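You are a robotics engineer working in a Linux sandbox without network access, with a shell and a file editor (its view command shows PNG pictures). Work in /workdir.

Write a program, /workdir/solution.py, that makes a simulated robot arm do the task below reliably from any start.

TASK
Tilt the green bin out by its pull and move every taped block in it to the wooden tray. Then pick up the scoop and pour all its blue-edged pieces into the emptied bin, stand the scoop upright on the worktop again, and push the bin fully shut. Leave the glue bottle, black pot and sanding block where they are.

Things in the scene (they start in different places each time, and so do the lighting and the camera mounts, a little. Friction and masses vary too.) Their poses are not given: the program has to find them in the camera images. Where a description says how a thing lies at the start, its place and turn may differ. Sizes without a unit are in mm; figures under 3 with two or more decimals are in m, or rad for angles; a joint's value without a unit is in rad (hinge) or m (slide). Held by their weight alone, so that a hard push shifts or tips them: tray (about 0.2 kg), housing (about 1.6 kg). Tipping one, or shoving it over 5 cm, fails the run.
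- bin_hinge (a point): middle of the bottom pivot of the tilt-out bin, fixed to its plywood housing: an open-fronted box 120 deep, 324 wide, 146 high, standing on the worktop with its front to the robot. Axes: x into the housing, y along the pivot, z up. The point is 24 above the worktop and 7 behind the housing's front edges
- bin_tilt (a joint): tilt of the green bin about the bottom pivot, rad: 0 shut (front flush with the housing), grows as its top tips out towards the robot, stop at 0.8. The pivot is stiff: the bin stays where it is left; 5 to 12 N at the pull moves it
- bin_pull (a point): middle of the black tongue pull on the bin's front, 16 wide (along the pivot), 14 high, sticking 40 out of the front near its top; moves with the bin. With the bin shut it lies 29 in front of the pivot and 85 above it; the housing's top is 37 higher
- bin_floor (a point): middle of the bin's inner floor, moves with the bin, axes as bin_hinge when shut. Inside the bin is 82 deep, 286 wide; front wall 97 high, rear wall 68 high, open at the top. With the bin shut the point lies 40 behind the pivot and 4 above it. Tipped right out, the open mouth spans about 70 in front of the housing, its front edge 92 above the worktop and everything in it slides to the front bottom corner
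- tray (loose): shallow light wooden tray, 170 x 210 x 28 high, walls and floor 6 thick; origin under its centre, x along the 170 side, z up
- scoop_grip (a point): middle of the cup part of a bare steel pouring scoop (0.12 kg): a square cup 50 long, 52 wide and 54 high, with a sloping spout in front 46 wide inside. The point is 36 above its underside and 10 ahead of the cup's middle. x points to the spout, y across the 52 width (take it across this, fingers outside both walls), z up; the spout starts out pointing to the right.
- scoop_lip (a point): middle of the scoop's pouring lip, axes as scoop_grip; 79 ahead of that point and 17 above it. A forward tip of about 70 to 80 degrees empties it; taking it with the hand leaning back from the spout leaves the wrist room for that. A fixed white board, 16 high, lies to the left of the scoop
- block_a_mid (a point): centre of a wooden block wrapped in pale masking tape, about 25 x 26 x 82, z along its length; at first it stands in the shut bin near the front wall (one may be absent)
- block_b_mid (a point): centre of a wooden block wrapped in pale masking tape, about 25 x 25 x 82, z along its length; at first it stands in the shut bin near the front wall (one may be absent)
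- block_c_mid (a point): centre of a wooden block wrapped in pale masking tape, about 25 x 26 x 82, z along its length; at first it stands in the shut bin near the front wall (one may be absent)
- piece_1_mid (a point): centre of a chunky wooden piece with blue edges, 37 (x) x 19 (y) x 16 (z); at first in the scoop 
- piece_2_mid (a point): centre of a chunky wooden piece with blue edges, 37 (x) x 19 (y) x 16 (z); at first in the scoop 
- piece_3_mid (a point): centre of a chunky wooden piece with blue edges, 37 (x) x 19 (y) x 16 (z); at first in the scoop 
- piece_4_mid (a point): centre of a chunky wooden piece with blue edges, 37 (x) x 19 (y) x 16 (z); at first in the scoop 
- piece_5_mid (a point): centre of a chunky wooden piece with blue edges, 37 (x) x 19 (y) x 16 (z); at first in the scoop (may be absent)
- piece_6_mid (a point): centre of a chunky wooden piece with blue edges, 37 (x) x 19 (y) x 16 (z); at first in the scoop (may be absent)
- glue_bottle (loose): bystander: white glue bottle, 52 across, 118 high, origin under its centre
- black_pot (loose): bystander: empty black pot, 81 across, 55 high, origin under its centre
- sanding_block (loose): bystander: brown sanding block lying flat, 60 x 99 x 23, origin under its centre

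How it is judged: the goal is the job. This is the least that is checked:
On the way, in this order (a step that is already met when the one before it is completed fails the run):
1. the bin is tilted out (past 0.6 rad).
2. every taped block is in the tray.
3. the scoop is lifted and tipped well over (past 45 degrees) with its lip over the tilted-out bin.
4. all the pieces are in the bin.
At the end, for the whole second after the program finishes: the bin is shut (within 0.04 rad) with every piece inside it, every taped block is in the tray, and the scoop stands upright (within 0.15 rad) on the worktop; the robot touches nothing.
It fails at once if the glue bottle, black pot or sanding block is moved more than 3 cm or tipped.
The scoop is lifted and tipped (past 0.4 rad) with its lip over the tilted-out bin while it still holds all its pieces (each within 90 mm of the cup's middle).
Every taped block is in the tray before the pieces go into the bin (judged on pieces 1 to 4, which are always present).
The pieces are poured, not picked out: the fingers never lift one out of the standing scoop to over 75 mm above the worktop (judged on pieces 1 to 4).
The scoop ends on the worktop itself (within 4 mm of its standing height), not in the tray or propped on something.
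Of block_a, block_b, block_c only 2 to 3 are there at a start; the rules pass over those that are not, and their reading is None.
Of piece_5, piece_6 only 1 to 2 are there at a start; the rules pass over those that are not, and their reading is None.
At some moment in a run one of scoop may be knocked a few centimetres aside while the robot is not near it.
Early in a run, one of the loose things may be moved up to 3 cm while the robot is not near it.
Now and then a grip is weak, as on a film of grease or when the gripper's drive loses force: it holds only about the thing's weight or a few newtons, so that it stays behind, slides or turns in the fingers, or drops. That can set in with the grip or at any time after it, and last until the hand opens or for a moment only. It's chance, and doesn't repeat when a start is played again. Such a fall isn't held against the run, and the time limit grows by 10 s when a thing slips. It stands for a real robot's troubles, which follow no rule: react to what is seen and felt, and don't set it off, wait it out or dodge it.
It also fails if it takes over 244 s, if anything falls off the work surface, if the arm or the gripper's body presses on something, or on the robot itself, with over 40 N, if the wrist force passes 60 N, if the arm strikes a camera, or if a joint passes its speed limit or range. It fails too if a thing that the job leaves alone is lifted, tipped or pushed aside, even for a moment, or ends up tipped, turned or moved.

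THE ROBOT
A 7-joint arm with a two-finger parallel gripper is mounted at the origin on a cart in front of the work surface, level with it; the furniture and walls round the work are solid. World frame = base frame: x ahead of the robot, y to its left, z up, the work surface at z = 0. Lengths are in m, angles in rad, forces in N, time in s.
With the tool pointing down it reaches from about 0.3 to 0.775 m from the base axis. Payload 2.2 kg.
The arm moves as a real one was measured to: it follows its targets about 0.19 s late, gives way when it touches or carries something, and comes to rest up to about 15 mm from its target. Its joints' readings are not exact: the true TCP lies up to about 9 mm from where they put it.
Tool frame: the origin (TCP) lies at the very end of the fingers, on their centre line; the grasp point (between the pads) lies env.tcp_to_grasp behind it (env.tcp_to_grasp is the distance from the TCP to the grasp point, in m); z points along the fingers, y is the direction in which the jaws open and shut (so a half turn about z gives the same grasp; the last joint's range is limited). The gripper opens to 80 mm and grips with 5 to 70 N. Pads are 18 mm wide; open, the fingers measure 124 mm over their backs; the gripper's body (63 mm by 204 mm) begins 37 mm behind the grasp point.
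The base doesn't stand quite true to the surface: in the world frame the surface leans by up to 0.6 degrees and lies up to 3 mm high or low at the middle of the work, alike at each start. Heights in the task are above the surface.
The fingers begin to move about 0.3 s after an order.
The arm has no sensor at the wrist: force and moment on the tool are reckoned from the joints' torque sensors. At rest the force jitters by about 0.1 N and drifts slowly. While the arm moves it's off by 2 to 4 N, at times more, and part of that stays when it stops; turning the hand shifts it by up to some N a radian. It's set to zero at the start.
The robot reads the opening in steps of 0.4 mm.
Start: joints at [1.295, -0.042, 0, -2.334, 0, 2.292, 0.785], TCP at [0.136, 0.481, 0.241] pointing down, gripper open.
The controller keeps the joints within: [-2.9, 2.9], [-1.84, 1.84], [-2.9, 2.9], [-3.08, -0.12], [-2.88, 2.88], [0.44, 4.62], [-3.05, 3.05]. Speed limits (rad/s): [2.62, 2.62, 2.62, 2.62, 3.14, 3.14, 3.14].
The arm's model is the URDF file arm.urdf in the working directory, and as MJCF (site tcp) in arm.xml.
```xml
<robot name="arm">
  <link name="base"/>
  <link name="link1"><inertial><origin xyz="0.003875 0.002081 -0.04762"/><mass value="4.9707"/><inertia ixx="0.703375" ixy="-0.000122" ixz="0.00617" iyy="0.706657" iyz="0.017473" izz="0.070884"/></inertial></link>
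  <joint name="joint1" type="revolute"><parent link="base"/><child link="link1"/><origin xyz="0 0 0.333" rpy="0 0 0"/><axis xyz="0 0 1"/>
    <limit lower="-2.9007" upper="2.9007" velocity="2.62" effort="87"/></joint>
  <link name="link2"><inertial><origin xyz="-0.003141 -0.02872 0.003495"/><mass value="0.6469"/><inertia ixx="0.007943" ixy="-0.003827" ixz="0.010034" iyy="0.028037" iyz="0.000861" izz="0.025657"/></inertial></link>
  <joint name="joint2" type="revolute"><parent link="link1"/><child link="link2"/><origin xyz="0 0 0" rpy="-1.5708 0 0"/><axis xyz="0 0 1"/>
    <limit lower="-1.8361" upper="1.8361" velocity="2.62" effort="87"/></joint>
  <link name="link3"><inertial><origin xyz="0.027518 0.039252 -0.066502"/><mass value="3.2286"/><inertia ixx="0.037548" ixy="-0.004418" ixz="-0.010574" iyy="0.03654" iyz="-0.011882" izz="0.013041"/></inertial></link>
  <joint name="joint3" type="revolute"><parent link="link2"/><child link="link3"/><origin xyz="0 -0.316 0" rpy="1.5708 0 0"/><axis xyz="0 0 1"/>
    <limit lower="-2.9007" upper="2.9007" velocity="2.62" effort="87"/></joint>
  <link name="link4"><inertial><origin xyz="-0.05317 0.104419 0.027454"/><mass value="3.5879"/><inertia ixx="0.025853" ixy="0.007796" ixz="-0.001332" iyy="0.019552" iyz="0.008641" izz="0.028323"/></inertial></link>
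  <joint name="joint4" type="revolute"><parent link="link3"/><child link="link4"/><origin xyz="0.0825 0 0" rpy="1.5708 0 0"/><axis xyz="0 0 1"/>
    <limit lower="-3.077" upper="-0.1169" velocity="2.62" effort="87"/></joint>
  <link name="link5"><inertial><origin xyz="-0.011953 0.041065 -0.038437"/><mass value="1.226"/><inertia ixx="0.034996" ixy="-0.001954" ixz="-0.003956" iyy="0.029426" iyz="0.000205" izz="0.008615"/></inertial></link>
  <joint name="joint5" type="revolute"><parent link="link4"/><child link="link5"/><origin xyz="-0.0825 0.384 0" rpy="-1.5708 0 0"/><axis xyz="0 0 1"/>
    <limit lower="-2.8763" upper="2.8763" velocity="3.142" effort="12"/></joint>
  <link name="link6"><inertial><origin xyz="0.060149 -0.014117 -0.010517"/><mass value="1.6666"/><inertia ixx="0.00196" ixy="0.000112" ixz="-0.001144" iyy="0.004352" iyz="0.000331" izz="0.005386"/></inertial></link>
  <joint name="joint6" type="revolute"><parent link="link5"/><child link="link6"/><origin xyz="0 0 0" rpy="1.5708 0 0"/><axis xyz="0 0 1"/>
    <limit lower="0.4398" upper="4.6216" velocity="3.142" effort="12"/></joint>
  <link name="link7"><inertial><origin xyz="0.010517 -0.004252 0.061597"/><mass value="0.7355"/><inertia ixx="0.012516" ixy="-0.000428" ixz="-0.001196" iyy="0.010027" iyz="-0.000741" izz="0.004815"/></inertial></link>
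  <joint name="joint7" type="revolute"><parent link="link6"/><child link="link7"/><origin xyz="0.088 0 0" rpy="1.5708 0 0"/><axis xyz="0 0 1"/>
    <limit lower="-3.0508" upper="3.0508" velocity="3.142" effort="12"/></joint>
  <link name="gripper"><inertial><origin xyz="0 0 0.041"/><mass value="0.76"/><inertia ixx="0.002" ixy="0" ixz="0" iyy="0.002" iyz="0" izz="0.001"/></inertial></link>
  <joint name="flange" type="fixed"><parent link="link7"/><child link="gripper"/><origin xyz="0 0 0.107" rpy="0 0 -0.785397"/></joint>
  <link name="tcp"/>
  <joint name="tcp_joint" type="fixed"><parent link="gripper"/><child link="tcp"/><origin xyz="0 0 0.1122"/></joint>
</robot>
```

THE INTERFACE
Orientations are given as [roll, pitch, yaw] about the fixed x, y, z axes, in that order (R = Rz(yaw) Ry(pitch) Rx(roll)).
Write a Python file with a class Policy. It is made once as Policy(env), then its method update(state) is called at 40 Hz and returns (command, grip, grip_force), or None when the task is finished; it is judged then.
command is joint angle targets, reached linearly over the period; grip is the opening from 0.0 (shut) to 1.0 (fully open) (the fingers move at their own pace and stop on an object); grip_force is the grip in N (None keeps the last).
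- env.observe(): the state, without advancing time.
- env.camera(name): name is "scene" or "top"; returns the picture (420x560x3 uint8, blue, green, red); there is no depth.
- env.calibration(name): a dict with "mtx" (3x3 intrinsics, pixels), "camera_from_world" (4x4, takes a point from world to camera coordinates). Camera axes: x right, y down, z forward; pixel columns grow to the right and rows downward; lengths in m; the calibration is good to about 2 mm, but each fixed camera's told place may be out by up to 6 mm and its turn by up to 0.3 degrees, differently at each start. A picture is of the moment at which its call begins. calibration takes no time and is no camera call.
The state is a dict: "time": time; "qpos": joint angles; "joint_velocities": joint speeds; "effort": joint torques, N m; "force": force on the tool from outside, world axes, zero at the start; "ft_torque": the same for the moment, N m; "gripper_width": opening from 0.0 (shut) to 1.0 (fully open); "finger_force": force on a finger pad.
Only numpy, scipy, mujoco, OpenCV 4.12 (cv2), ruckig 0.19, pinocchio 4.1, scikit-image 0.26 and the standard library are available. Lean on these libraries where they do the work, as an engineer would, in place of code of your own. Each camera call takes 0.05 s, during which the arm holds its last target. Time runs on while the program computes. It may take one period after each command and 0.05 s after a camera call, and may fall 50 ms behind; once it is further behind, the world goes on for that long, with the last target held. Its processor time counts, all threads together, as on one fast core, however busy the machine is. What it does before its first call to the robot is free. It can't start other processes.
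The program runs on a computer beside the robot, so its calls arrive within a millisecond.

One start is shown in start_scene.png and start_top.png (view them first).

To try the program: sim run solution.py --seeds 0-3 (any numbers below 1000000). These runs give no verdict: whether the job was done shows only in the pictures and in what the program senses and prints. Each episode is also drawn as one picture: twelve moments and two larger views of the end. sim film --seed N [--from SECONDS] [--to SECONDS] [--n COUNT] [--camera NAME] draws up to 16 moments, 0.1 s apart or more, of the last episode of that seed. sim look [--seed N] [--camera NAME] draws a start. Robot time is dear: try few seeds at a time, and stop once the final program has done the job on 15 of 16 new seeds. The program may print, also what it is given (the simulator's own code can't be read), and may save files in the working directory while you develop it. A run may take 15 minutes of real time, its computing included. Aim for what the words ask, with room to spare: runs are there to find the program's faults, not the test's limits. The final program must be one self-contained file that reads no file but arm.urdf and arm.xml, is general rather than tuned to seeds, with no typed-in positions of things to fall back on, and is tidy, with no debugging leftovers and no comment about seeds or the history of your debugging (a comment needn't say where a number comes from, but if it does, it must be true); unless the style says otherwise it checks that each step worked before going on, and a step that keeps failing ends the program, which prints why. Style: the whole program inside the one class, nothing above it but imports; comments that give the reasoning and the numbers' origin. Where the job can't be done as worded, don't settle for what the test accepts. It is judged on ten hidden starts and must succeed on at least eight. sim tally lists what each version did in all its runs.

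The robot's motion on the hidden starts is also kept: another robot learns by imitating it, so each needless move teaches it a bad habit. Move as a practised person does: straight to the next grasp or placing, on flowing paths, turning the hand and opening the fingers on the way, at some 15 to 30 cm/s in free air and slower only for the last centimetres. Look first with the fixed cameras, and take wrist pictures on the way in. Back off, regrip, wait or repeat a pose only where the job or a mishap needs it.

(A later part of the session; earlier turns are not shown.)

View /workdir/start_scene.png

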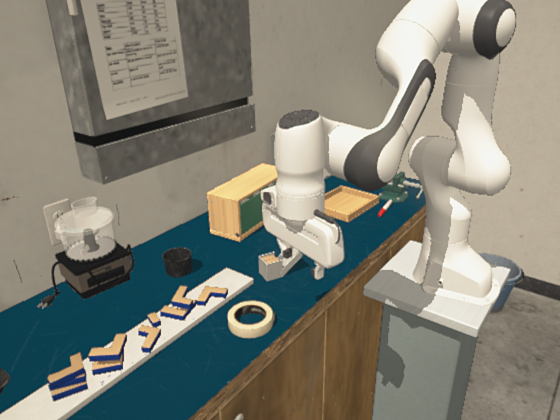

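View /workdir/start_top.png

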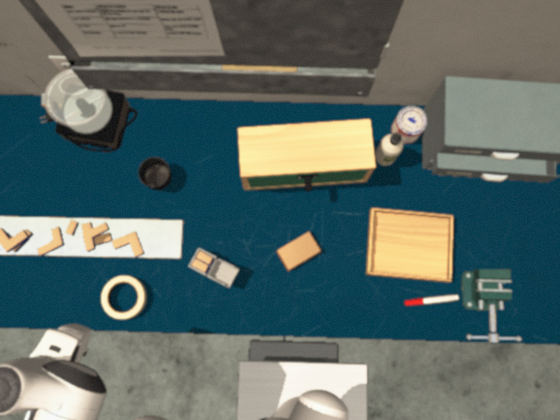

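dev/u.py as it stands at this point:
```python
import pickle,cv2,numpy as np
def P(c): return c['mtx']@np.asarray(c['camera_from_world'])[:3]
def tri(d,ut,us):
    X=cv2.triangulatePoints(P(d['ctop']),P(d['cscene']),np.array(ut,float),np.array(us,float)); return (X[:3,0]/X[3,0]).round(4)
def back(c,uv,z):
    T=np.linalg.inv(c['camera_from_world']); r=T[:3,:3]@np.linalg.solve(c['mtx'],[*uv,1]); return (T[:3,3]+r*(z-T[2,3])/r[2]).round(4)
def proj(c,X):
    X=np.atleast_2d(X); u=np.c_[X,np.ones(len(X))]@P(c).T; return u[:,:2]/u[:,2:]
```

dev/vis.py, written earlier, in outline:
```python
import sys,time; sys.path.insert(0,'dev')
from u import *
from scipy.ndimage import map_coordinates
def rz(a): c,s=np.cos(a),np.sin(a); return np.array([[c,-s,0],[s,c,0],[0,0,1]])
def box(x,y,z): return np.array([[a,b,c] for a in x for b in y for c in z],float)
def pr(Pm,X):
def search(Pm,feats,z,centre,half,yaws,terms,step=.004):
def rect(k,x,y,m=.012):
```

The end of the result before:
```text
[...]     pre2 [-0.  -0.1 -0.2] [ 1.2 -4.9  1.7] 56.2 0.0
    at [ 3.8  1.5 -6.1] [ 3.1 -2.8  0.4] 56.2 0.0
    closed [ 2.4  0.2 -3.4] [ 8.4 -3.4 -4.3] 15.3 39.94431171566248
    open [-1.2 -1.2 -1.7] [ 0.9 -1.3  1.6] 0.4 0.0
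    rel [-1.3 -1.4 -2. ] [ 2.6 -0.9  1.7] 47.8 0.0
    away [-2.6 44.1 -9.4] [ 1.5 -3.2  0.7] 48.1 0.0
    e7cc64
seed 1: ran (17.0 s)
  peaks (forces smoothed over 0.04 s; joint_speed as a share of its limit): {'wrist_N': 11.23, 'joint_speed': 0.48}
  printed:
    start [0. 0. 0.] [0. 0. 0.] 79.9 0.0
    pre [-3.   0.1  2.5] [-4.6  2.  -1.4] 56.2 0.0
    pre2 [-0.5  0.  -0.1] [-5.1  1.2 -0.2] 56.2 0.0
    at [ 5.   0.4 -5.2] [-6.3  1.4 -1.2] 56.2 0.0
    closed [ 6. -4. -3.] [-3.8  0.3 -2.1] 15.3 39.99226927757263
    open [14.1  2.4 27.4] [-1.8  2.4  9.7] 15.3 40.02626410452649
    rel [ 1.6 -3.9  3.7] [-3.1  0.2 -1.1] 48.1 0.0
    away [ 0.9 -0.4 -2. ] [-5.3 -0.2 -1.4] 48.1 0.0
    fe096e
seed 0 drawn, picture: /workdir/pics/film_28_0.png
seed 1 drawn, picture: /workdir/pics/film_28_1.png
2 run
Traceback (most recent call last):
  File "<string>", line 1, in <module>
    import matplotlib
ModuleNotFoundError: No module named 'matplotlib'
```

```bash
cd /workdir; cat > dev/v1.py <<'E'
import sys; sys.path.insert(0,'dev')
from u import *
np.set_printoptions(precision=1,suppress=True,linewidth=200)
rows=[]
for n in sys.argv[1:]:
  d=pickle.load(open(f'd/e_{n}.pkl','rb'))
  for c in ('top','scene'):
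    r=[]
    for p in d['pics']:
      if p['tag'] not in ('pre2','at','open','away'): continue
      v=cv2.resize(p[c],None,fx=4,fy=4,interpolation=cv2.INTER_CUBIC); g,R=p['pose']; w=p['s']['gripper_width']*.04
      for sg in(-1,1):
        u=proj(d['c'+c],[g+R@[a,sg*w,b] for a,b in((-.009,-.009),(.009,-.009),(.009,.009),(-.009,.009))])*4+1.5
        for x in u: cv2.circle(v,x.round().astype(int),1,(0,0,255),-1)
      u=(proj(d['c'+c],[d['h'][0]-.06,d['h'][1],.12])[0]*4).astype(int)
      r.append(v[u[1]-200:u[1]+200,u[0]-230:u[0]+230])
    rows.append(np.hstack(r))
  for l in d['log'][::1]:
    if l['tag'] in('close','pull') and round(l['time']*40)%5==0: print(l['tag'],round(l['time'],2),(l['pm']-l['p'])*1000,l['force'],round(l['gripper_width']*80,1),round(l['finger_force'],1))
cv2.imwrite('d/m.png',np.vstack(rows))
E
python3 dev/v1.py e7cc64 fe096e
```

View /workdir/d/m.png

View /workdir/pics/film_28_0.png

```text
close 6.88 [ 4.2  0.7 -4.1] [ 1.5 -2.3 -0.4] 56.2 0.0
close 7.0 [ 4.3  0.5 -3.2] [ 1.4 -3.5 -0.1] 56.2 0.0
close 7.12 [ 4.   0.8 -3.1] [ 1.5 -3.2  0.9] 55.4 0.0
close 7.25 [ 3.6  1.2 -3.3] [ 3.3 -3.6 -0.6] 45.2 0.0
close 7.38 [ 3.2  1.3 -3.4] [ 3.5 -4.6  0.2] 32.8 0.0
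close 7.5 [ 2.9  1.3 -3.5] [ 4.6 -4.8  0.2] 20.4 0.0
close 7.62 [ 2.8  0.1 -3.4] [ 7.3 -3.1 -3.4] 15.3 39.9
close 7.75 [ 2.7  0.1 -3.4] [ 8.4 -3.  -5. ] 15.3 39.9
close 7.88 [ 2.6  0.2 -3.4] [ 8.7 -3.  -4.3] 15.3 39.9
pull 8.0 [ 2.4  0.2 -3.4] [ 8.4 -3.4 -4.3] 15.3 39.9
pull 8.12 [ 2.4  0.2 -3.4] [ 8.7 -2.9 -4.1] 15.3 39.9
pull 8.25 [ 3.2  0.1 -3. ] [ 8.3 -3.6 -3.7] 15.3 39.9
pull 8.38 [ 4.6  0.  -2.3] [ 7.8 -4.9 -2.9] 15.3 39.9
pull 8.5 [ 6.1 -0.5 -1.3] [ 8.9 -2.4 -1.8] 15.3 39.9
pull 8.62 [ 7.4 -1.2  0.2] [ 7.8 -4.7 -3.5] 15.3 40.0
pull 8.75 [ 7.1 -1.7  2.1] [ 9.7 -3.  -2. ] 15.3 40.0
pull 8.88 [ 6.1 -2.   4.2] [ 8.7 -4.1 -0.5] 15.3 40.0
pull 9.0 [ 5.3 -1.3  6.6] [ 7.4 -6.9  2.6] 15.3 40.0
pull 9.12 [ 6.2 -1.7  8.5] [ 5.5 -5.9  9.2] 15.3 40.0
pull 9.25 [ 8.6 -2.4 11.2] [ 5.5 -5.3 11.3] 15.3 40.2
pull 9.38 [11.5 -3.2 14.3] [ 4.7 -4.6 11.3] 15.7 40.2
pull 9.5 [14.7 -4.1 17.7] [ 4.6 -3.4 12.8] 16.0 40.5
pull 9.62 [17.7 -5.2 21.1] [ 4.4 -3.7 16. ] 16.0 40.3
pull 9.75 [20.4 -6.3 24.4] [ 4.2 -5.2 17.3] 16.0 40.0
pull 9.88 [22.3 -7.4 27.4] [ 4.9 -4.9 17.5] 16.0 40.3
pull 10.0 [23.1 -8.2 29.8] [ 2.2 -4.3 19.4] 15.3 40.3
pull 10.12 [22.9 -9.1 31.4] [12.3 -2.2  2.2] 12.4 7.2
pull 10.25 [18.3 -9.1 26.3] [ 3.7 -2.8  4.4] 2.2 0.0
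pull 10.38 [ 5.8 -4.  12.2] [ 2.1 -0.2  2. ] 0.4 0.0
pull 10.5 [-0.1 -0.8  2.7] [ 1.  -1.7  2.9] 0.4 0.0
pull 10.62 [-1.2 -0.1 -0.8] [ 2.3 -1.9  4.2] 0.4 0.0
pull 10.75 [-1.  -0.5 -1.1] [ 1.5 -1.5  4. ] 0.4 0.0
pull 10.88 [-1.  -1.  -1.3] [ 0.8 -0.6  4.4] 0.4 0.0
pull 11.0 [-1.1 -1.2 -1.5] [ 2.  -0.5  2.2] 0.4 0.0
pull 11.12 [-1.1 -1.2 -1.6] [ 1.1 -1.5  2.1] 0.4 0.0
close 6.88 [ 5.5  0.2 -3.8] [-4.3  2.  -2. ] 56.2 0.0
close 7.0 [ 5.8  0.2 -3.1] [-2.6  1.7 -1.2] 56.2 0.0
close 7.12 [ 5.8  0.2 -3. ] [-3.   0.9 -1.7] 55.4 0.0
close 7.25 [ 5.8  0.2 -3. ] [-3.2  0.8 -1.8] 45.2 0.0
close 7.38 [ 5.8  0.  -3. ] [-2.6 -2.1 -1. ] 32.8 1.1
close 7.5 [ 6.  -2.9 -3. ] [-5.   0.  -2.1] 20.4 1.3
close 7.62 [ 6. -4. -3.] [-4.1  0.5 -2.6] 15.3 40.0
close 7.75 [ 6. -4. -3.] [-4.   0.4 -2.2] 15.3 40.0
close 7.88 [ 6. -4. -3.] [-3.9  0.5 -2.3] 15.3 40.0
pull 8.0 [ 6.1 -4.  -3. ] [-3.8  0.3 -2.1] 15.3 40.0
pull 8.12 [ 6.1 -4.  -2.9] [-3.8  0.3 -2. ] 15.3 40.0
pull 8.25 [ 7.  -3.9 -2.6] [-3.9  0.5 -2.1] 15.3 40.0
pull 8.38 [ 8.8 -3.7 -1.8] [-3.1  0.2 -2.3] 15.3 40.0
pull 8.5 [11.  -3.1 -0.6] [-1.5  0.1 -3.4] 15.3 40.0
pull 8.62 [13.  -2.1  0.9] [-1.   1.2 -3. ] 15.3 40.0
pull 8.75 [14.8 -1.1  2.9] [ 0.9  0.9 -3.4] 15.3 40.0
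pull 8.88 [16.4 -0.3  5.4] [ 0.7  0.2 -1.8] 15.3 40.0
pull 9.0 [17.8  0.4  8.2] [ 1.8  0.9 -2.1] 15.3 40.0
pull 9.12 [19.1  0.9 11.4] [ 1.  -0.3  0.5] 15.3 40.0
pull 9.25 [19.8  1.1 14.2] [ 1.8  2.1 -0.2] 15.3 40.0
pull 9.38 [20.1  1.3 16.6] [1.8 1.  0.5] 15.3 40.0
pull 9.5 [20.4  1.4 19. ] [2.5 2.  3.2] 15.3 40.0
pull 9.62 [20.4  1.7 21.3] [2.3 2.2 4. ] 15.3 40.1
pull 9.75 [20.2  1.9 23.5] [0.1 2.7 5.3] 15.3 40.1
pull 9.88 [19.8  2.1 25.4] [-0.7  2.4  3.2] 15.3 40.1
pull 10.0 [19.2  2.2 27.1] [0.8 2.7 4.9] 15.3 40.1
pull 10.12 [18.4  2.3 28.3] [-0.4  2.7  7.8] 15.3 40.1
pull 10.25 [17.5  2.3 29.1] [-1.5  3.1  6.5] 15.3 40.1
pull 10.38 [16.5  2.4 29.3] [-1.2  2.5  8.9] 15.3 40.0
pull 10.5 [15.6  2.4 29. ] [-0.8  4.9 10.1] 15.3 40.0
pull 10.62 [14.8  2.4 28.2] [-1.6  2.5  8. ] 15.3 40.0
pull 10.75 [14.2  2.3 27.6] [-2.5  2.   9.3] 15.3 40.0
pull 10.88 [14.1  2.4 27.5] [-1.6  2.5  9.8] 15.3 40.0
pull 11.0 [14.1  2.4 27.4] [-1.7  2.5  9.7] 15.3 40.0
pull 11.12 [14.1  2.4 27.4] [-1.6  2.6  9.4] 15.3 40.0
```

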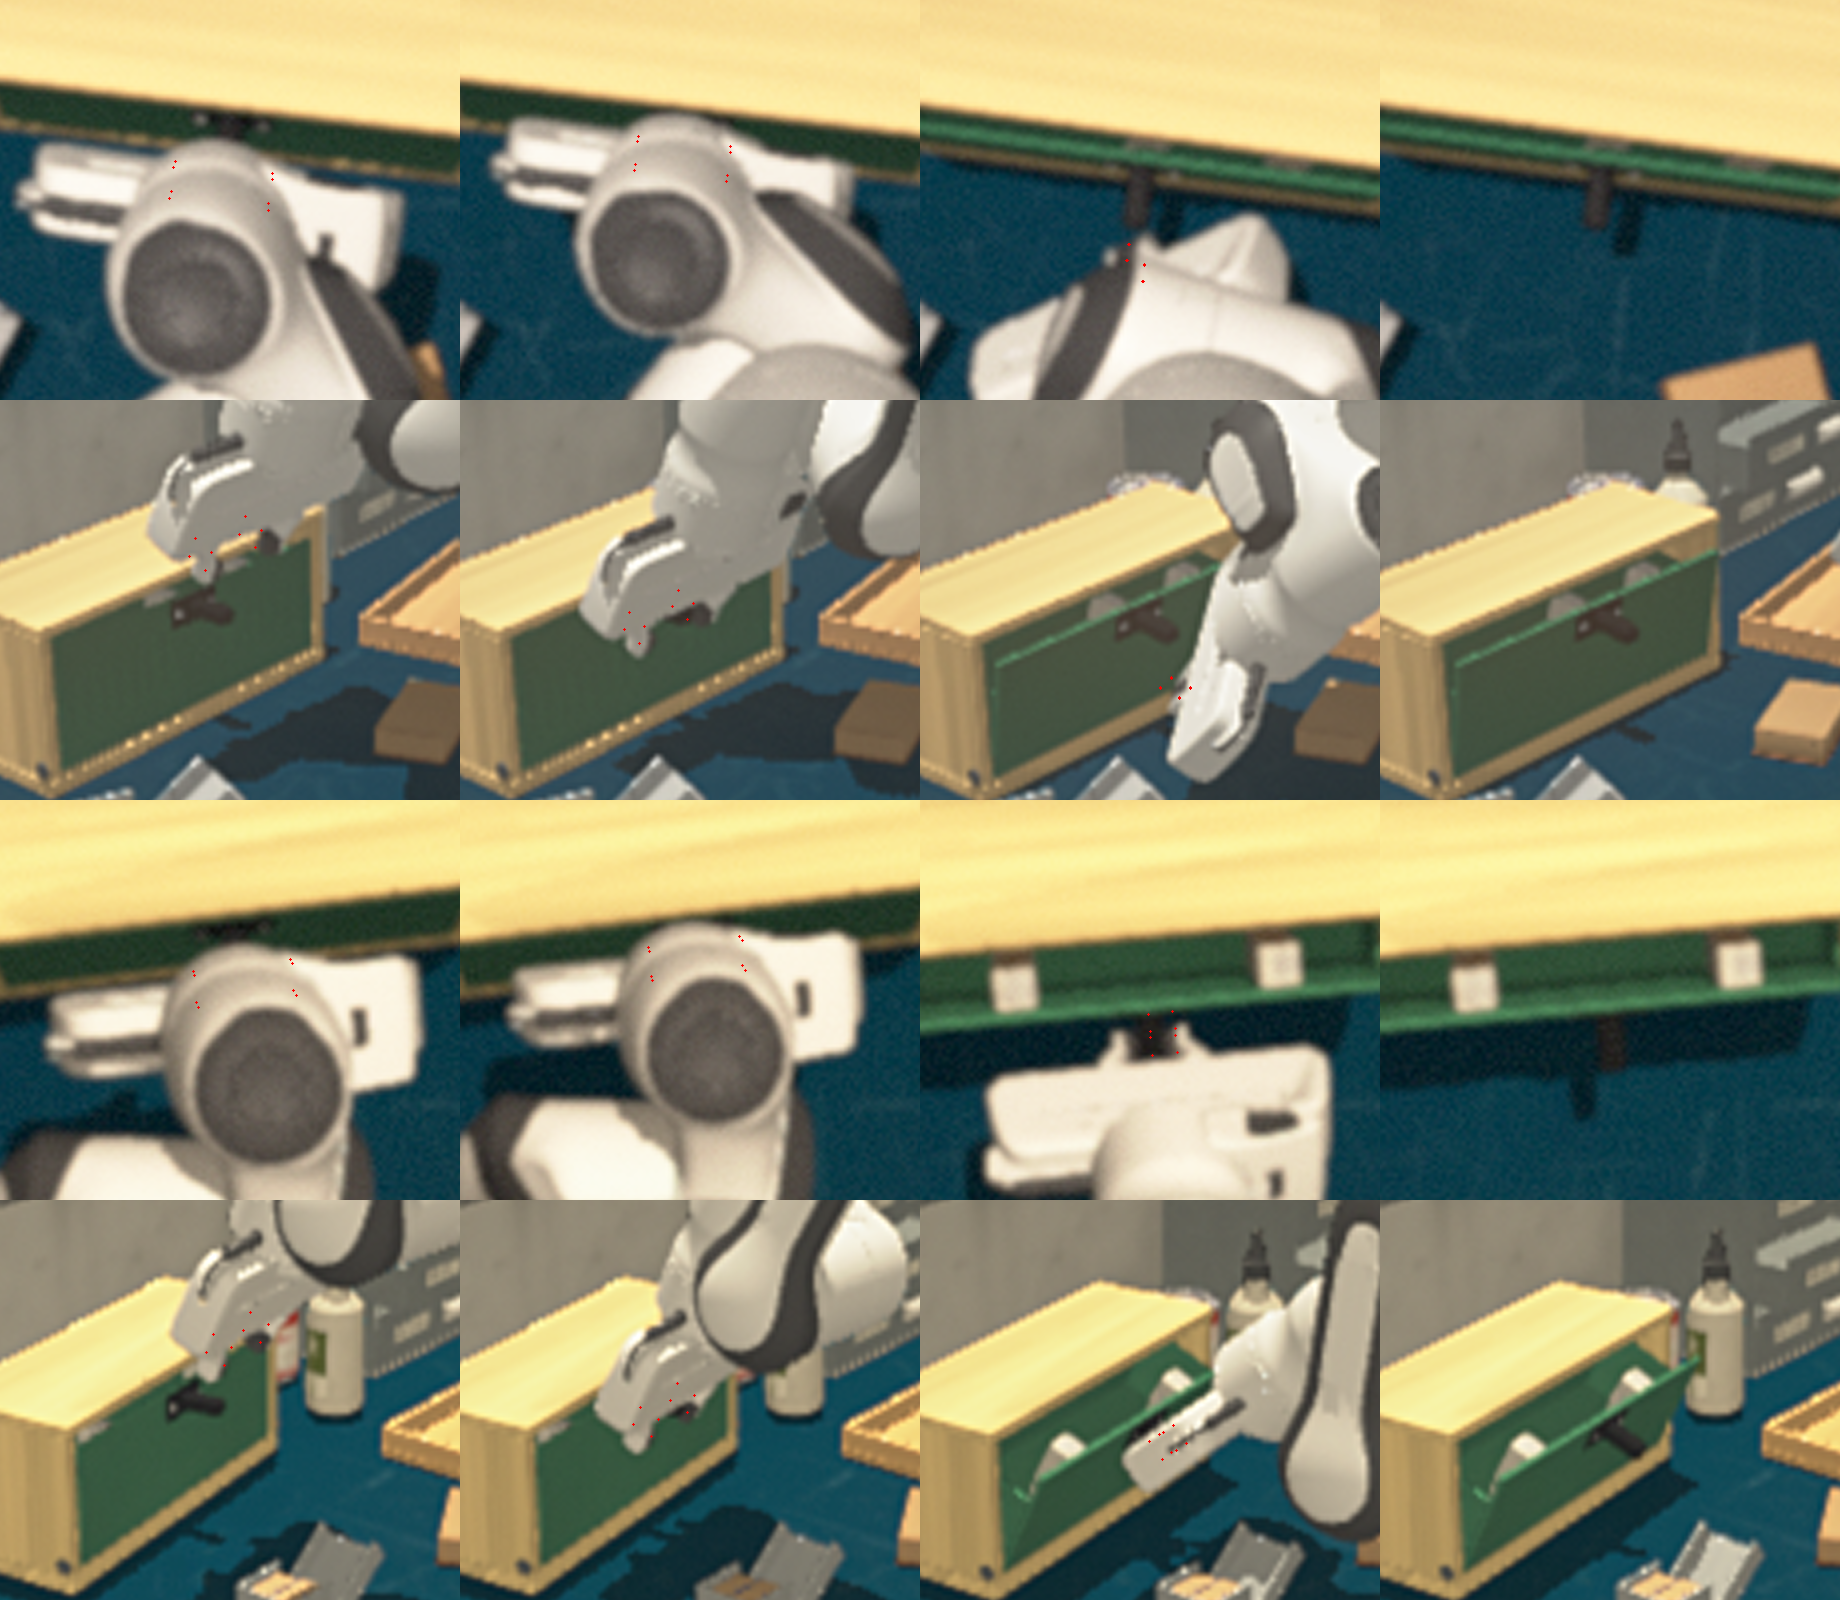

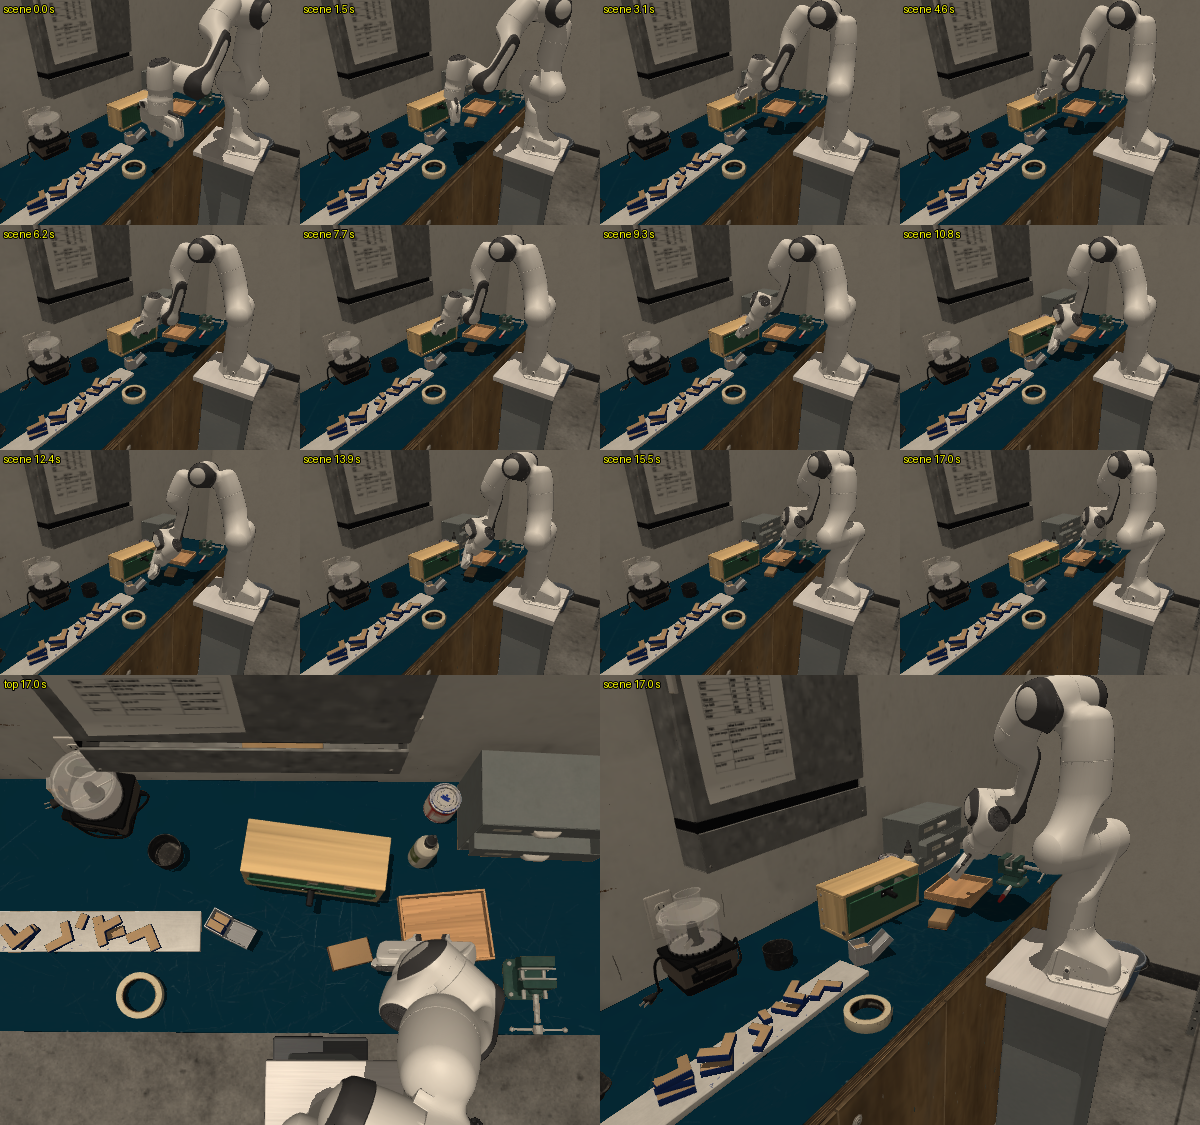

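```bash
cd /workdir; sim film --seed 0 --from 8 --to 10.6 --n 8 --camera scene; python3 - <<'E'
import sys; sys.path.insert(0,'dev')
from vis import *
np.set_printoptions(precision=3,suppress=True,linewidth=200)
for n in ('e7cc64','fe096e'):
  d=pickle.load(open(f'd/e_{n}.pkl','rb'))
  for p in d['pics']:
    h=d['h']
    for i in range(3): h,q,_=refine(P(d['ctop']),p['top'][...,2].astype(np.float32),box((-.007,.113),(-.162,.162),(.146,)),h)
    print(p['tag'],h,q,p['s']['qpos'])
  L=d['log']
  for l in L[:200:6]: print(round(l['time'],2),(l['cmd']-l['qpos'])*1000,l['joint_velocities'].round(2))
  for l in L[270:450:8]: print(round(l['time'],2),((l['cmd']-l['qpos'])*1000).round(),l['ft_torque'].round(2))
E
```

```text
picture: /workdir/pics/part_0_0.png
start [ 0.57   0.051 -0.122] 0.508130081300813 [ 1.295 -0.043  0.    -2.334 -0.     2.292  0.785]
pre [ 0.57   0.051 -0.121] 0.532520325203252 [ 0.126  0.07  -0.072 -2.57  -0.539  3.003  1.477]
pre2 [ 0.57   0.051 -0.121] 0.5528455284552846 [ 0.068  0.085 -0.021 -2.564 -0.576  3.023  1.514]
at [ 0.57   0.051 -0.122] 0.5650406504065041 [ 0.127  0.355 -0.14  -2.393 -0.914  3.143  1.823]
closed [ 0.57   0.052 -0.126] 0.5650406504065041 [ 0.054  0.347 -0.081 -2.392 -0.978  3.143  1.864]
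open [ 0.559  0.054 -0.139] 0.556910569105691 [ 0.05   0.372  0.071 -2.417 -2.721  2.698  3.037]
rel [ 0.559  0.052 -0.139] 0.5487804878048781 [ 0.09   0.372  0.036 -2.417 -2.728  2.698  3.037]
away [ 0.559  0.052 -0.139] 0.5528455284552846 [-0.457  0.093 -0.019 -2.518 -2.861  2.884  3.037]
0.0 [-0.001 -0.006 -0.006 -0.01  -0.003  0.006  0.006] [-0.   -0.   -0.   -0.    0.    0.01  0.  ]
0.25 [-1.077 -1.953 -0.869 -3.022 -0.887  1.803  1.741] [ 0.  0.  0. -0. -0. -0.  0.]
0.4 [ -6.482 -11.378  -4.57  -17.668  -5.291  10.581  10.228] [-0.   -0.   -0.01  0.   -0.    0.    0.  ]
0.55 [-17.004 -31.874 -10.058 -49.368 -15.625  29.9    29.148] [-0.04  0.   -0.04 -0.01  0.    0.    0.  ]
0.7 [-31.77  -61.044 -15.48  -91.379 -33.84   60.159  54.27 ] [-0.1  -0.06 -0.07 -0.12 -0.02  0.05  0.09]
0.85 [ -51.499  -86.506  -20.008 -125.403  -51.359   82.463   75.962] [-0.17 -0.15 -0.1  -0.29 -0.12  0.2   0.19]
1.0 [ -76.758 -101.653  -23.094 -145.498  -67.232   97.311   93.179] [-0.28 -0.24 -0.13 -0.41 -0.2   0.29  0.28]
1.15 [-106.394 -102.835  -24.348 -150.323  -82.467  109.232  105.378] [-0.41 -0.28 -0.15 -0.48 -0.28  0.36  0.33]
1.3 [-136.884  -87.439  -23.732 -138.729  -94.847  119.436  111.817] [-0.55 -0.26 -0.17 -0.48 -0.34  0.43  0.37]
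1.45 [-162.514  -55.229  -21.237 -111.512 -101.713  128.181  113.748] [-0.69 -0.19 -0.17 -0.43 -0.39  0.49  0.37]
1.6 [-177.131  -11.05   -16.642  -72.772 -101.651  133.644  114.316] [-0.79 -0.06 -0.15 -0.31 -0.4   0.53  0.37]
1.75 [-177.255   38.778   -9.911  -28.138  -95.229  134.063  116.107] [-0.83  0.02 -0.13 -0.19 -0.38  0.52  0.36]
1.9 [-163.527   87.667   -2.11    15.646  -84.718  128.311  119.154] [-0.81  0.18 -0.08 -0.02 -0.33  0.49  0.36]
2.05 [-139.837  115.03     4.32    52.604  -73.738  107.723  119.722] [-0.72  0.3  -0.04  0.06 -0.27  0.49  0.37]
2.2 [-112.223  119.165    8.687   72.81   -62.985   84.186  114.057] [-0.6   0.38 -0.    0.21 -0.21  0.35  0.37]
2.35 [-88.325 104.659  14.483  70.692 -53.849  65.089 102.139] [-0.45  0.38 -0.    0.27 -0.17  0.24  0.33]
2.5 [-71.771  80.037  25.06   55.943 -46.489  49.133  86.51 ] [-0.32  0.32 -0.    0.25 -0.13  0.16  0.27]
2.65 [-60.193  53.338  35.439  36.764 -41.192  36.656  69.515] [-0.25  0.23  0.07  0.19 -0.1   0.09  0.2 ]
2.8 [-50.847  31.125  39.776  19.072 -37.189  28.86   53.044] [-0.19  0.13  0.11  0.11 -0.07  0.03  0.14]
2.95 [-44.955  18.395  39.297   8.211 -34.204  25.771  41.621] [-0.14  0.05  0.13  0.05 -0.05  0.    0.08]
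3.1 [-41.492  14.837  35.66    4.938 -32.68   25.018  36.225] [-0.12  0.    0.13  0.01 -0.04 -0.    0.05]
3.25 [-38.488  14.736  32.      4.773 -31.612  24.377  33.787] [-0.11  0.    0.1  -0.   -0.03 -0.    0.03]
3.4 [-35.344  14.759  29.005   4.92  -30.66   23.824  32.71 ] [-0.1   0.    0.09  0.   -0.03 -0.    0.02]
3.55 [-32.421  14.795  26.443   5.032 -29.817  23.352  32.085] [-0.08  0.    0.07  0.   -0.02  0.    0.02]
3.7 [-30.876  15.572  24.85    5.342 -30.38   24.117  32.989] [-0.07  0.    0.06  0.   -0.02  0.    0.02]
3.95 [-29.9    20.032  22.864   6.734 -35.452  30.747  39.433] [-0.04 -0.    0.04  0.   -0.03 -0.    0.03]
4.1 [-32.29   23.287  24.14    7.634 -36.724  35.196  40.549] [-0.07  0.02  0.06  0.   -0.05  0.03  0.06]
4.25 [-30.904  23.621  22.758   8.044 -34.757  34.503  38.183] [-0.07  0.03  0.06  0.01 -0.05  0.04  0.05]
4.4 [-28.026  21.878  20.627   7.81  -32.157  32.05   35.351] [-0.06  0.03  0.05  0.01 -0.04  0.03  0.04]
4.55 [-25.165  19.594  18.508   7.024 -29.974  29.83   32.965] [-0.05  0.02  0.04  0.01 -0.03  0.02  0.03]
4.7 [-22.968  17.763  16.701   6.095 -28.444  28.441  31.198] [-0.03  0.01  0.04  0.01 -0.02  0.01  0.02]
4.95 [-18.893  17.363  12.63    5.546 -27.617  27.911  30.031] [-0.02  0.    0.01  0.   -0.    0.01  0.  ]
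5.1 [-15.479  35.356   4.294  14.488 -50.683  37.072  49.518] [-0.01  0.01  0.    0.   -0.03  0.01  0.03]
5.25 [ -0.751  77.917 -21.331  37.691 -95.175  56.512  88.303] [-0.02  0.09  0.    0.04 -0.21  0.06  0.18]
7.15 [-27. -14.  22.  -9. -37.  -2.  37.] [-0.45  0.24 -0.36]
7.35 [-26. -14.  22.  -7. -37.  -5.  36.] [-0.65  0.04 -0.53]
7.55 [-25. -13.  23.  -5. -35.  -7.  37.] [ 0.08  0.42 -0.16]
7.75 [-23. -13.  22.  -5. -35.  -9.  39.] [-0.36 -0.46 -0.33]
7.95 [-22. -13.  22.  -4. -35. -11.  39.] [-0.44 -0.49 -0.36]
8.25 [  1. -12.  -3.  -3. -61.  -3.  68.] [-0.48 -0.52 -0.39]
8.45 [  67.   -6.  -79.    1. -141.   26.  154.] [-0.28 -0.57 -0.33]
8.65 [ 129.   12. -148.   26. -277.   59.  302.] [-0.24 -0.5  -0.31]
8.85 [   1.   19.    5.   69. -445.    8.  468.] [-0.35 -0.61 -0.4 ]
9.05 [-137.    6.  169.   25. -333.  -64.  341.] [-0.87 -0.37 -0.65]
9.25 [-110.    5.  148.  -20. -232.  -88.  267.] [-0.57 -1.06 -0.98]
9.45 [ -55.    9.   93.  -47. -177.  -99.  342.] [-0.45 -1.   -1.35]
9.65 [ -15.   17.   52.  -61. -137.  -99.  455.] [-0.67 -1.74 -1.3 ]
9.85 [   9.   29.   26.  -63. -101.  -92.  540.] [-0.55 -2.41 -1.05]
10.05 [ 32.  42.   2. -57. -74. -83. 601.] [-0.22 -2.27 -0.72]
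10.25 [ 45.  42. -13. -42. -51. -69. 642.] [-0.13  0.1  -0.38]
10.45 [ 41.  13. -28. -17. -36. -45. 668.] [ 0.18  0.51 -0.08]
10.65 [ 38.  -0. -32. -12. -25. -22. 680.] [-0.08  0.22 -0.37]
10.85 [ 36.  -1. -30. -11. -20. -18. 688.] [ 0.19  0.29 -0.12]
11.05 [ 34.  -1. -27. -10. -19. -16. 694.] [ 0.07  0.49 -0.15]
11.35 [ 25.  -1. -20.  -9. -18. -15. 699.] [ 0.01  0.92 -0.1 ]
11.55 [ 27.  -1. -22.  -9. -18. -13. 704.] [ 0.08  0.77 -0.09]
11.75 [ 26.  -1. -21.  -9. -18. -12. 707.] [ 0.05  0.58 -0.15]
start [0.628 0.046 0.104] 0.6285714285714286 [ 1.295 -0.043  0.    -2.334  0.     2.292  0.785]
pre [0.628 0.046 0.104] 0.6285714285714286 [ 0.179  0.19  -0.088 -2.423  0.169  2.997  0.613]
pre2 [0.628 0.046 0.104] 0.6285714285714286 [ 0.125  0.202 -0.04  -2.422  0.121  3.022  0.651]
at [0.628 0.046 0.103] 0.6285714285714286 [ 0.077  0.443  0.011 -2.29   0.121  3.135  0.654]
closed [0.628 0.05  0.08 ] 0.6285714285714286 [ 0.071  0.44   0.012 -2.29   0.13   3.135  0.64 ]
open [0.614 0.052 0.071] 0.6260162601626016 [-0.007  0.638  0.074 -2.491  0.001  3.986  0.713]
rel [0.614 0.052 0.071] 0.6260162601626016 [ 0.006  0.677  0.049 -2.496 -0.006  3.985  0.721]
away [0.614 0.052 0.071] 0.6260162601626016 [-0.877  0.306 -0.014 -2.437 -1.561  3.59   1.551]
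0.0 [-0.001 -0.006 -0.006 -0.01  -0.003  0.006  0.003] [-0. -0.  0.  0.  0.  0.  0.]
0.25 [-1.195 -1.982 -1.032 -3.086 -0.762  1.879  0.882] [ 0.  0. -0. -0.  0.  0.  0.]
0.4 [ -7.272 -11.553  -5.415 -17.95   -4.551  10.969   5.135] [-0.01 -0.   -0.01  0.   -0.    0.    0.  ]
0.55 [-19.119 -32.233 -12.186 -50.017 -13.438  31.045  14.492] [-0.04  0.   -0.04 -0.01 -0.    0.    0.  ]
0.7 [-35.632 -61.178 -19.361 -91.957 -29.287  62.258  29.333] [-0.11 -0.06 -0.08 -0.13 -0.    0.06 -0.  ]
0.85 [ -56.66   -85.438  -25.771 -124.762  -45.763   85.045   43.999] [-0.2  -0.15 -0.13 -0.29 -0.1   0.21  0.07]
1.0 [ -82.603  -97.742  -31.339 -142.216  -58.906  101.12    51.203] [-0.31 -0.23 -0.16 -0.4  -0.17  0.31  0.1 ]
1.15 [-111.717  -93.692  -35.75  -142.426  -69.294  114.654   52.078] [-0.44 -0.26 -0.2  -0.46 -0.22  0.39  0.12]
1.3 [-138.804  -70.604  -38.524 -124.199  -73.073  126.39    46.839] [-0.58 -0.22 -0.23 -0.44 -0.26  0.46  0.09]
1.45 [-156.192  -29.85   -39.288  -89.331  -64.79   135.388   36.343] [-0.69 -0.12 -0.24 -0.36 -0.25  0.53  0.04]
1.6 [-157.18    21.076  -37.549  -43.767  -39.19   138.821   19.893] [-0.75 -0.   -0.25 -0.23 -0.18  0.56 -0.  ]
1.75 [-142.029   80.359  -31.751    7.668    9.036  136.985  -14.242] [-0.72  0.12 -0.22 -0.08 -0.03  0.54 -0.  ]
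1.9 [-121.195  124.788  -16.063   54.679   87.892  120.03   -66.386] [-0.64  0.3  -0.19  0.04  0.02  0.56 -0.09]
2.05 [-112.52   144.802   16.934   91.613  157.971   91.195 -107.489] [-0.55  0.43 -0.07  0.23  0.5   0.43 -0.37]
2.2 [-120.257  139.446   55.609  103.228  162.039   66.25  -104.604] [-0.48  0.49  0.03  0.36  0.68  0.28 -0.48]
2.35 [-117.408  116.797   74.74    93.697  122.307   48.808  -72.685] [-0.53  0.45  0.22  0.39  0.57  0.17 -0.37]
2.5 [-93.345  86.477  66.503  71.608  78.116  37.707 -42.843] [-0.46  0.36  0.25  0.34  0.35  0.09 -0.19]
2.65 [-64.715  55.944  51.774  45.117  46.062  30.76  -24.721] [-0.33  0.25  0.19  0.25  0.16  0.05 -0.06]
2.8 [-42.126  31.242  40.01   21.539  26.362  26.791 -15.74 ] [-0.21  0.14  0.14  0.14  0.03  0.02  0.  ]
2.95 [-30.362  17.348  33.072   7.596  15.14   25.149  -8.091] [-0.11  0.05  0.1   0.05 -0.    0.01 -0.  ]
3.1 [-27.528  13.659  29.422   3.548   5.902  24.869  -1.048] [-0.07  0.    0.08  0.01  0.    0.    0.  ]
3.25 [-27.266  13.395  27.222   3.002  -2.509  24.645   5.367] [-0.06  0.    0.07  0.   -0.    0.01  0.  ]
3.4 [-26.765  13.188  25.646   2.759 -10.168  24.482  11.208] [-0.06  0.    0.06 -0.   -0.    0.01 -0.  ]
3.55 [-26.025  13.009  24.282   2.54  -17.152  24.385  16.535] [-0.06  0.    0.05  0.    0.    0.    0.  ]
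3.7 [-26.127  13.527  23.727   2.489 -24.245  25.495  22.121] [-0.05 -0.    0.05 -0.    0.    0.    0.  ]
3.95 [-26.74   17.292  23.769   3.071 -33.543  31.908  31.873] [-0.04 -0.    0.04  0.   -0.03  0.02  0.  ]
4.1 [-29.002  20.277  25.663   3.624 -38.009  34.011  40.39 ] [-0.06  0.01  0.06 -0.   -0.06  0.04  0.04]
4.25 [-27.871  20.794  24.711   4.145 -37.45   32.671  41.99 ] [-0.06  0.02  0.06  0.   -0.07  0.04  0.06]
4.4 [-25.721  19.548  22.775   4.64  -35.148  30.019  40.29 ] [-0.06  0.02  0.05  0.   -0.06  0.03  0.06]
4.55 [-23.692  18.046  20.843   5.113 -32.799  27.562  37.764] [-0.05  0.01  0.04  0.   -0.05  0.02  0.05]
4.7 [-22.075  17.061  19.3     5.305 -30.93   26.102  35.477] [-0.04  0.01  0.03  0.   -0.04  0.01  0.04]
4.95 [-18.04   17.18   15.813   5.065 -26.676  25.874  31.045] [-0.02  0.    0.01  0.   -0.01  0.    0.02]
5.1 [-21.2    33.391  19.743  12.027 -23.628  35.018  28.245] [-0.02  0.01  0.02  0.   -0.01  0.01  0.01]
5.25 [-26.25   71.253  26.034  30.375 -17.288  53.25   22.35 ] [-0.04  0.08  0.04  0.02  0.    0.07 -0.  ]
7.15 [ -7. -15.  12. -21.  29.  14. -28.] [-0.03  0.68  0.04]
7.35 [ -7. -15.  12. -21.  29.  14. -28.] [-0.04  0.69  0.03]
7.55 [ -0. -15.  12. -21.  28.  14. -24.] [0.62 0.7  0.39]
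7.75 [  0. -15.  11. -21.  28.  14. -23.] [-0.38  0.63  0.01]
7.95 [  1. -15.  11. -21.  29.  14. -24.] [-0.38  0.62 -0.01]
8.25 [ -3. -15.  15. -26.  30.  26. -26.] [-0.38  0.61  0.  ]
8.45 [-17. -14.  30. -44.  32.  61. -31.] [-0.35  0.47 -0.01]
8.65 [-35. -10.  46. -57.  29.  88. -34.] [-0.26  0.35 -0.19]
8.85 [-47.  -1.  54. -64.  19. 108. -30.] [-0.21  0.21 -0.07]
9.05 [-49.  12.  49. -66.  -5. 121. -14.] [-0.06  0.16  0.04]
9.25 [-40.  28.  30. -63. -38. 129.   9.] [0.03 0.11 0.12]
9.45 [-26.  42.   9. -54. -53. 130.  31.] [ 0.34 -0.06  0.08]
9.65 [-13.  55.  -6. -44. -53. 125.  37.] [ 0.33 -0.3   0.08]
9.85 [  1.  65. -21. -32. -48. 113.  35.] [ 0.35 -0.35  0.  ]
10.05 [ 12.  71. -30. -21. -40.  96.  32.] [ 0.46 -0.5   0.21]
10.25 [ 20.  70. -37. -12. -31.  73.  31.] [ 0.52 -0.58  0.25]
10.45 [ 21.  62. -36.  -7. -27.  45.  29.] [ 0.44 -0.81  0.33]
10.65 [ 20.  50. -34.  -6. -24.  16.  28.] [ 0.5  -0.74  0.29]
10.85 [ 19.  46. -33.  -6. -23.   8.  29.] [ 0.43 -0.74  0.26]
11.05 [ 17.  46. -31.  -6. -22.   7.  28.] [ 0.44 -0.7   0.29]
11.35 [ 14.  46. -27.  -6. -21.   6.  25.] [ 0.46 -0.7   0.25]
11.55 [ 15.  46. -29.  -6. -21.   6.  26.] [ 0.46 -0.7   0.25]
11.75 [ 15.  30. -24.  -1. -22.   8.  29.] [-0.17  1.15  0.14]
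```

View /workdir/pics/part_0_0.png

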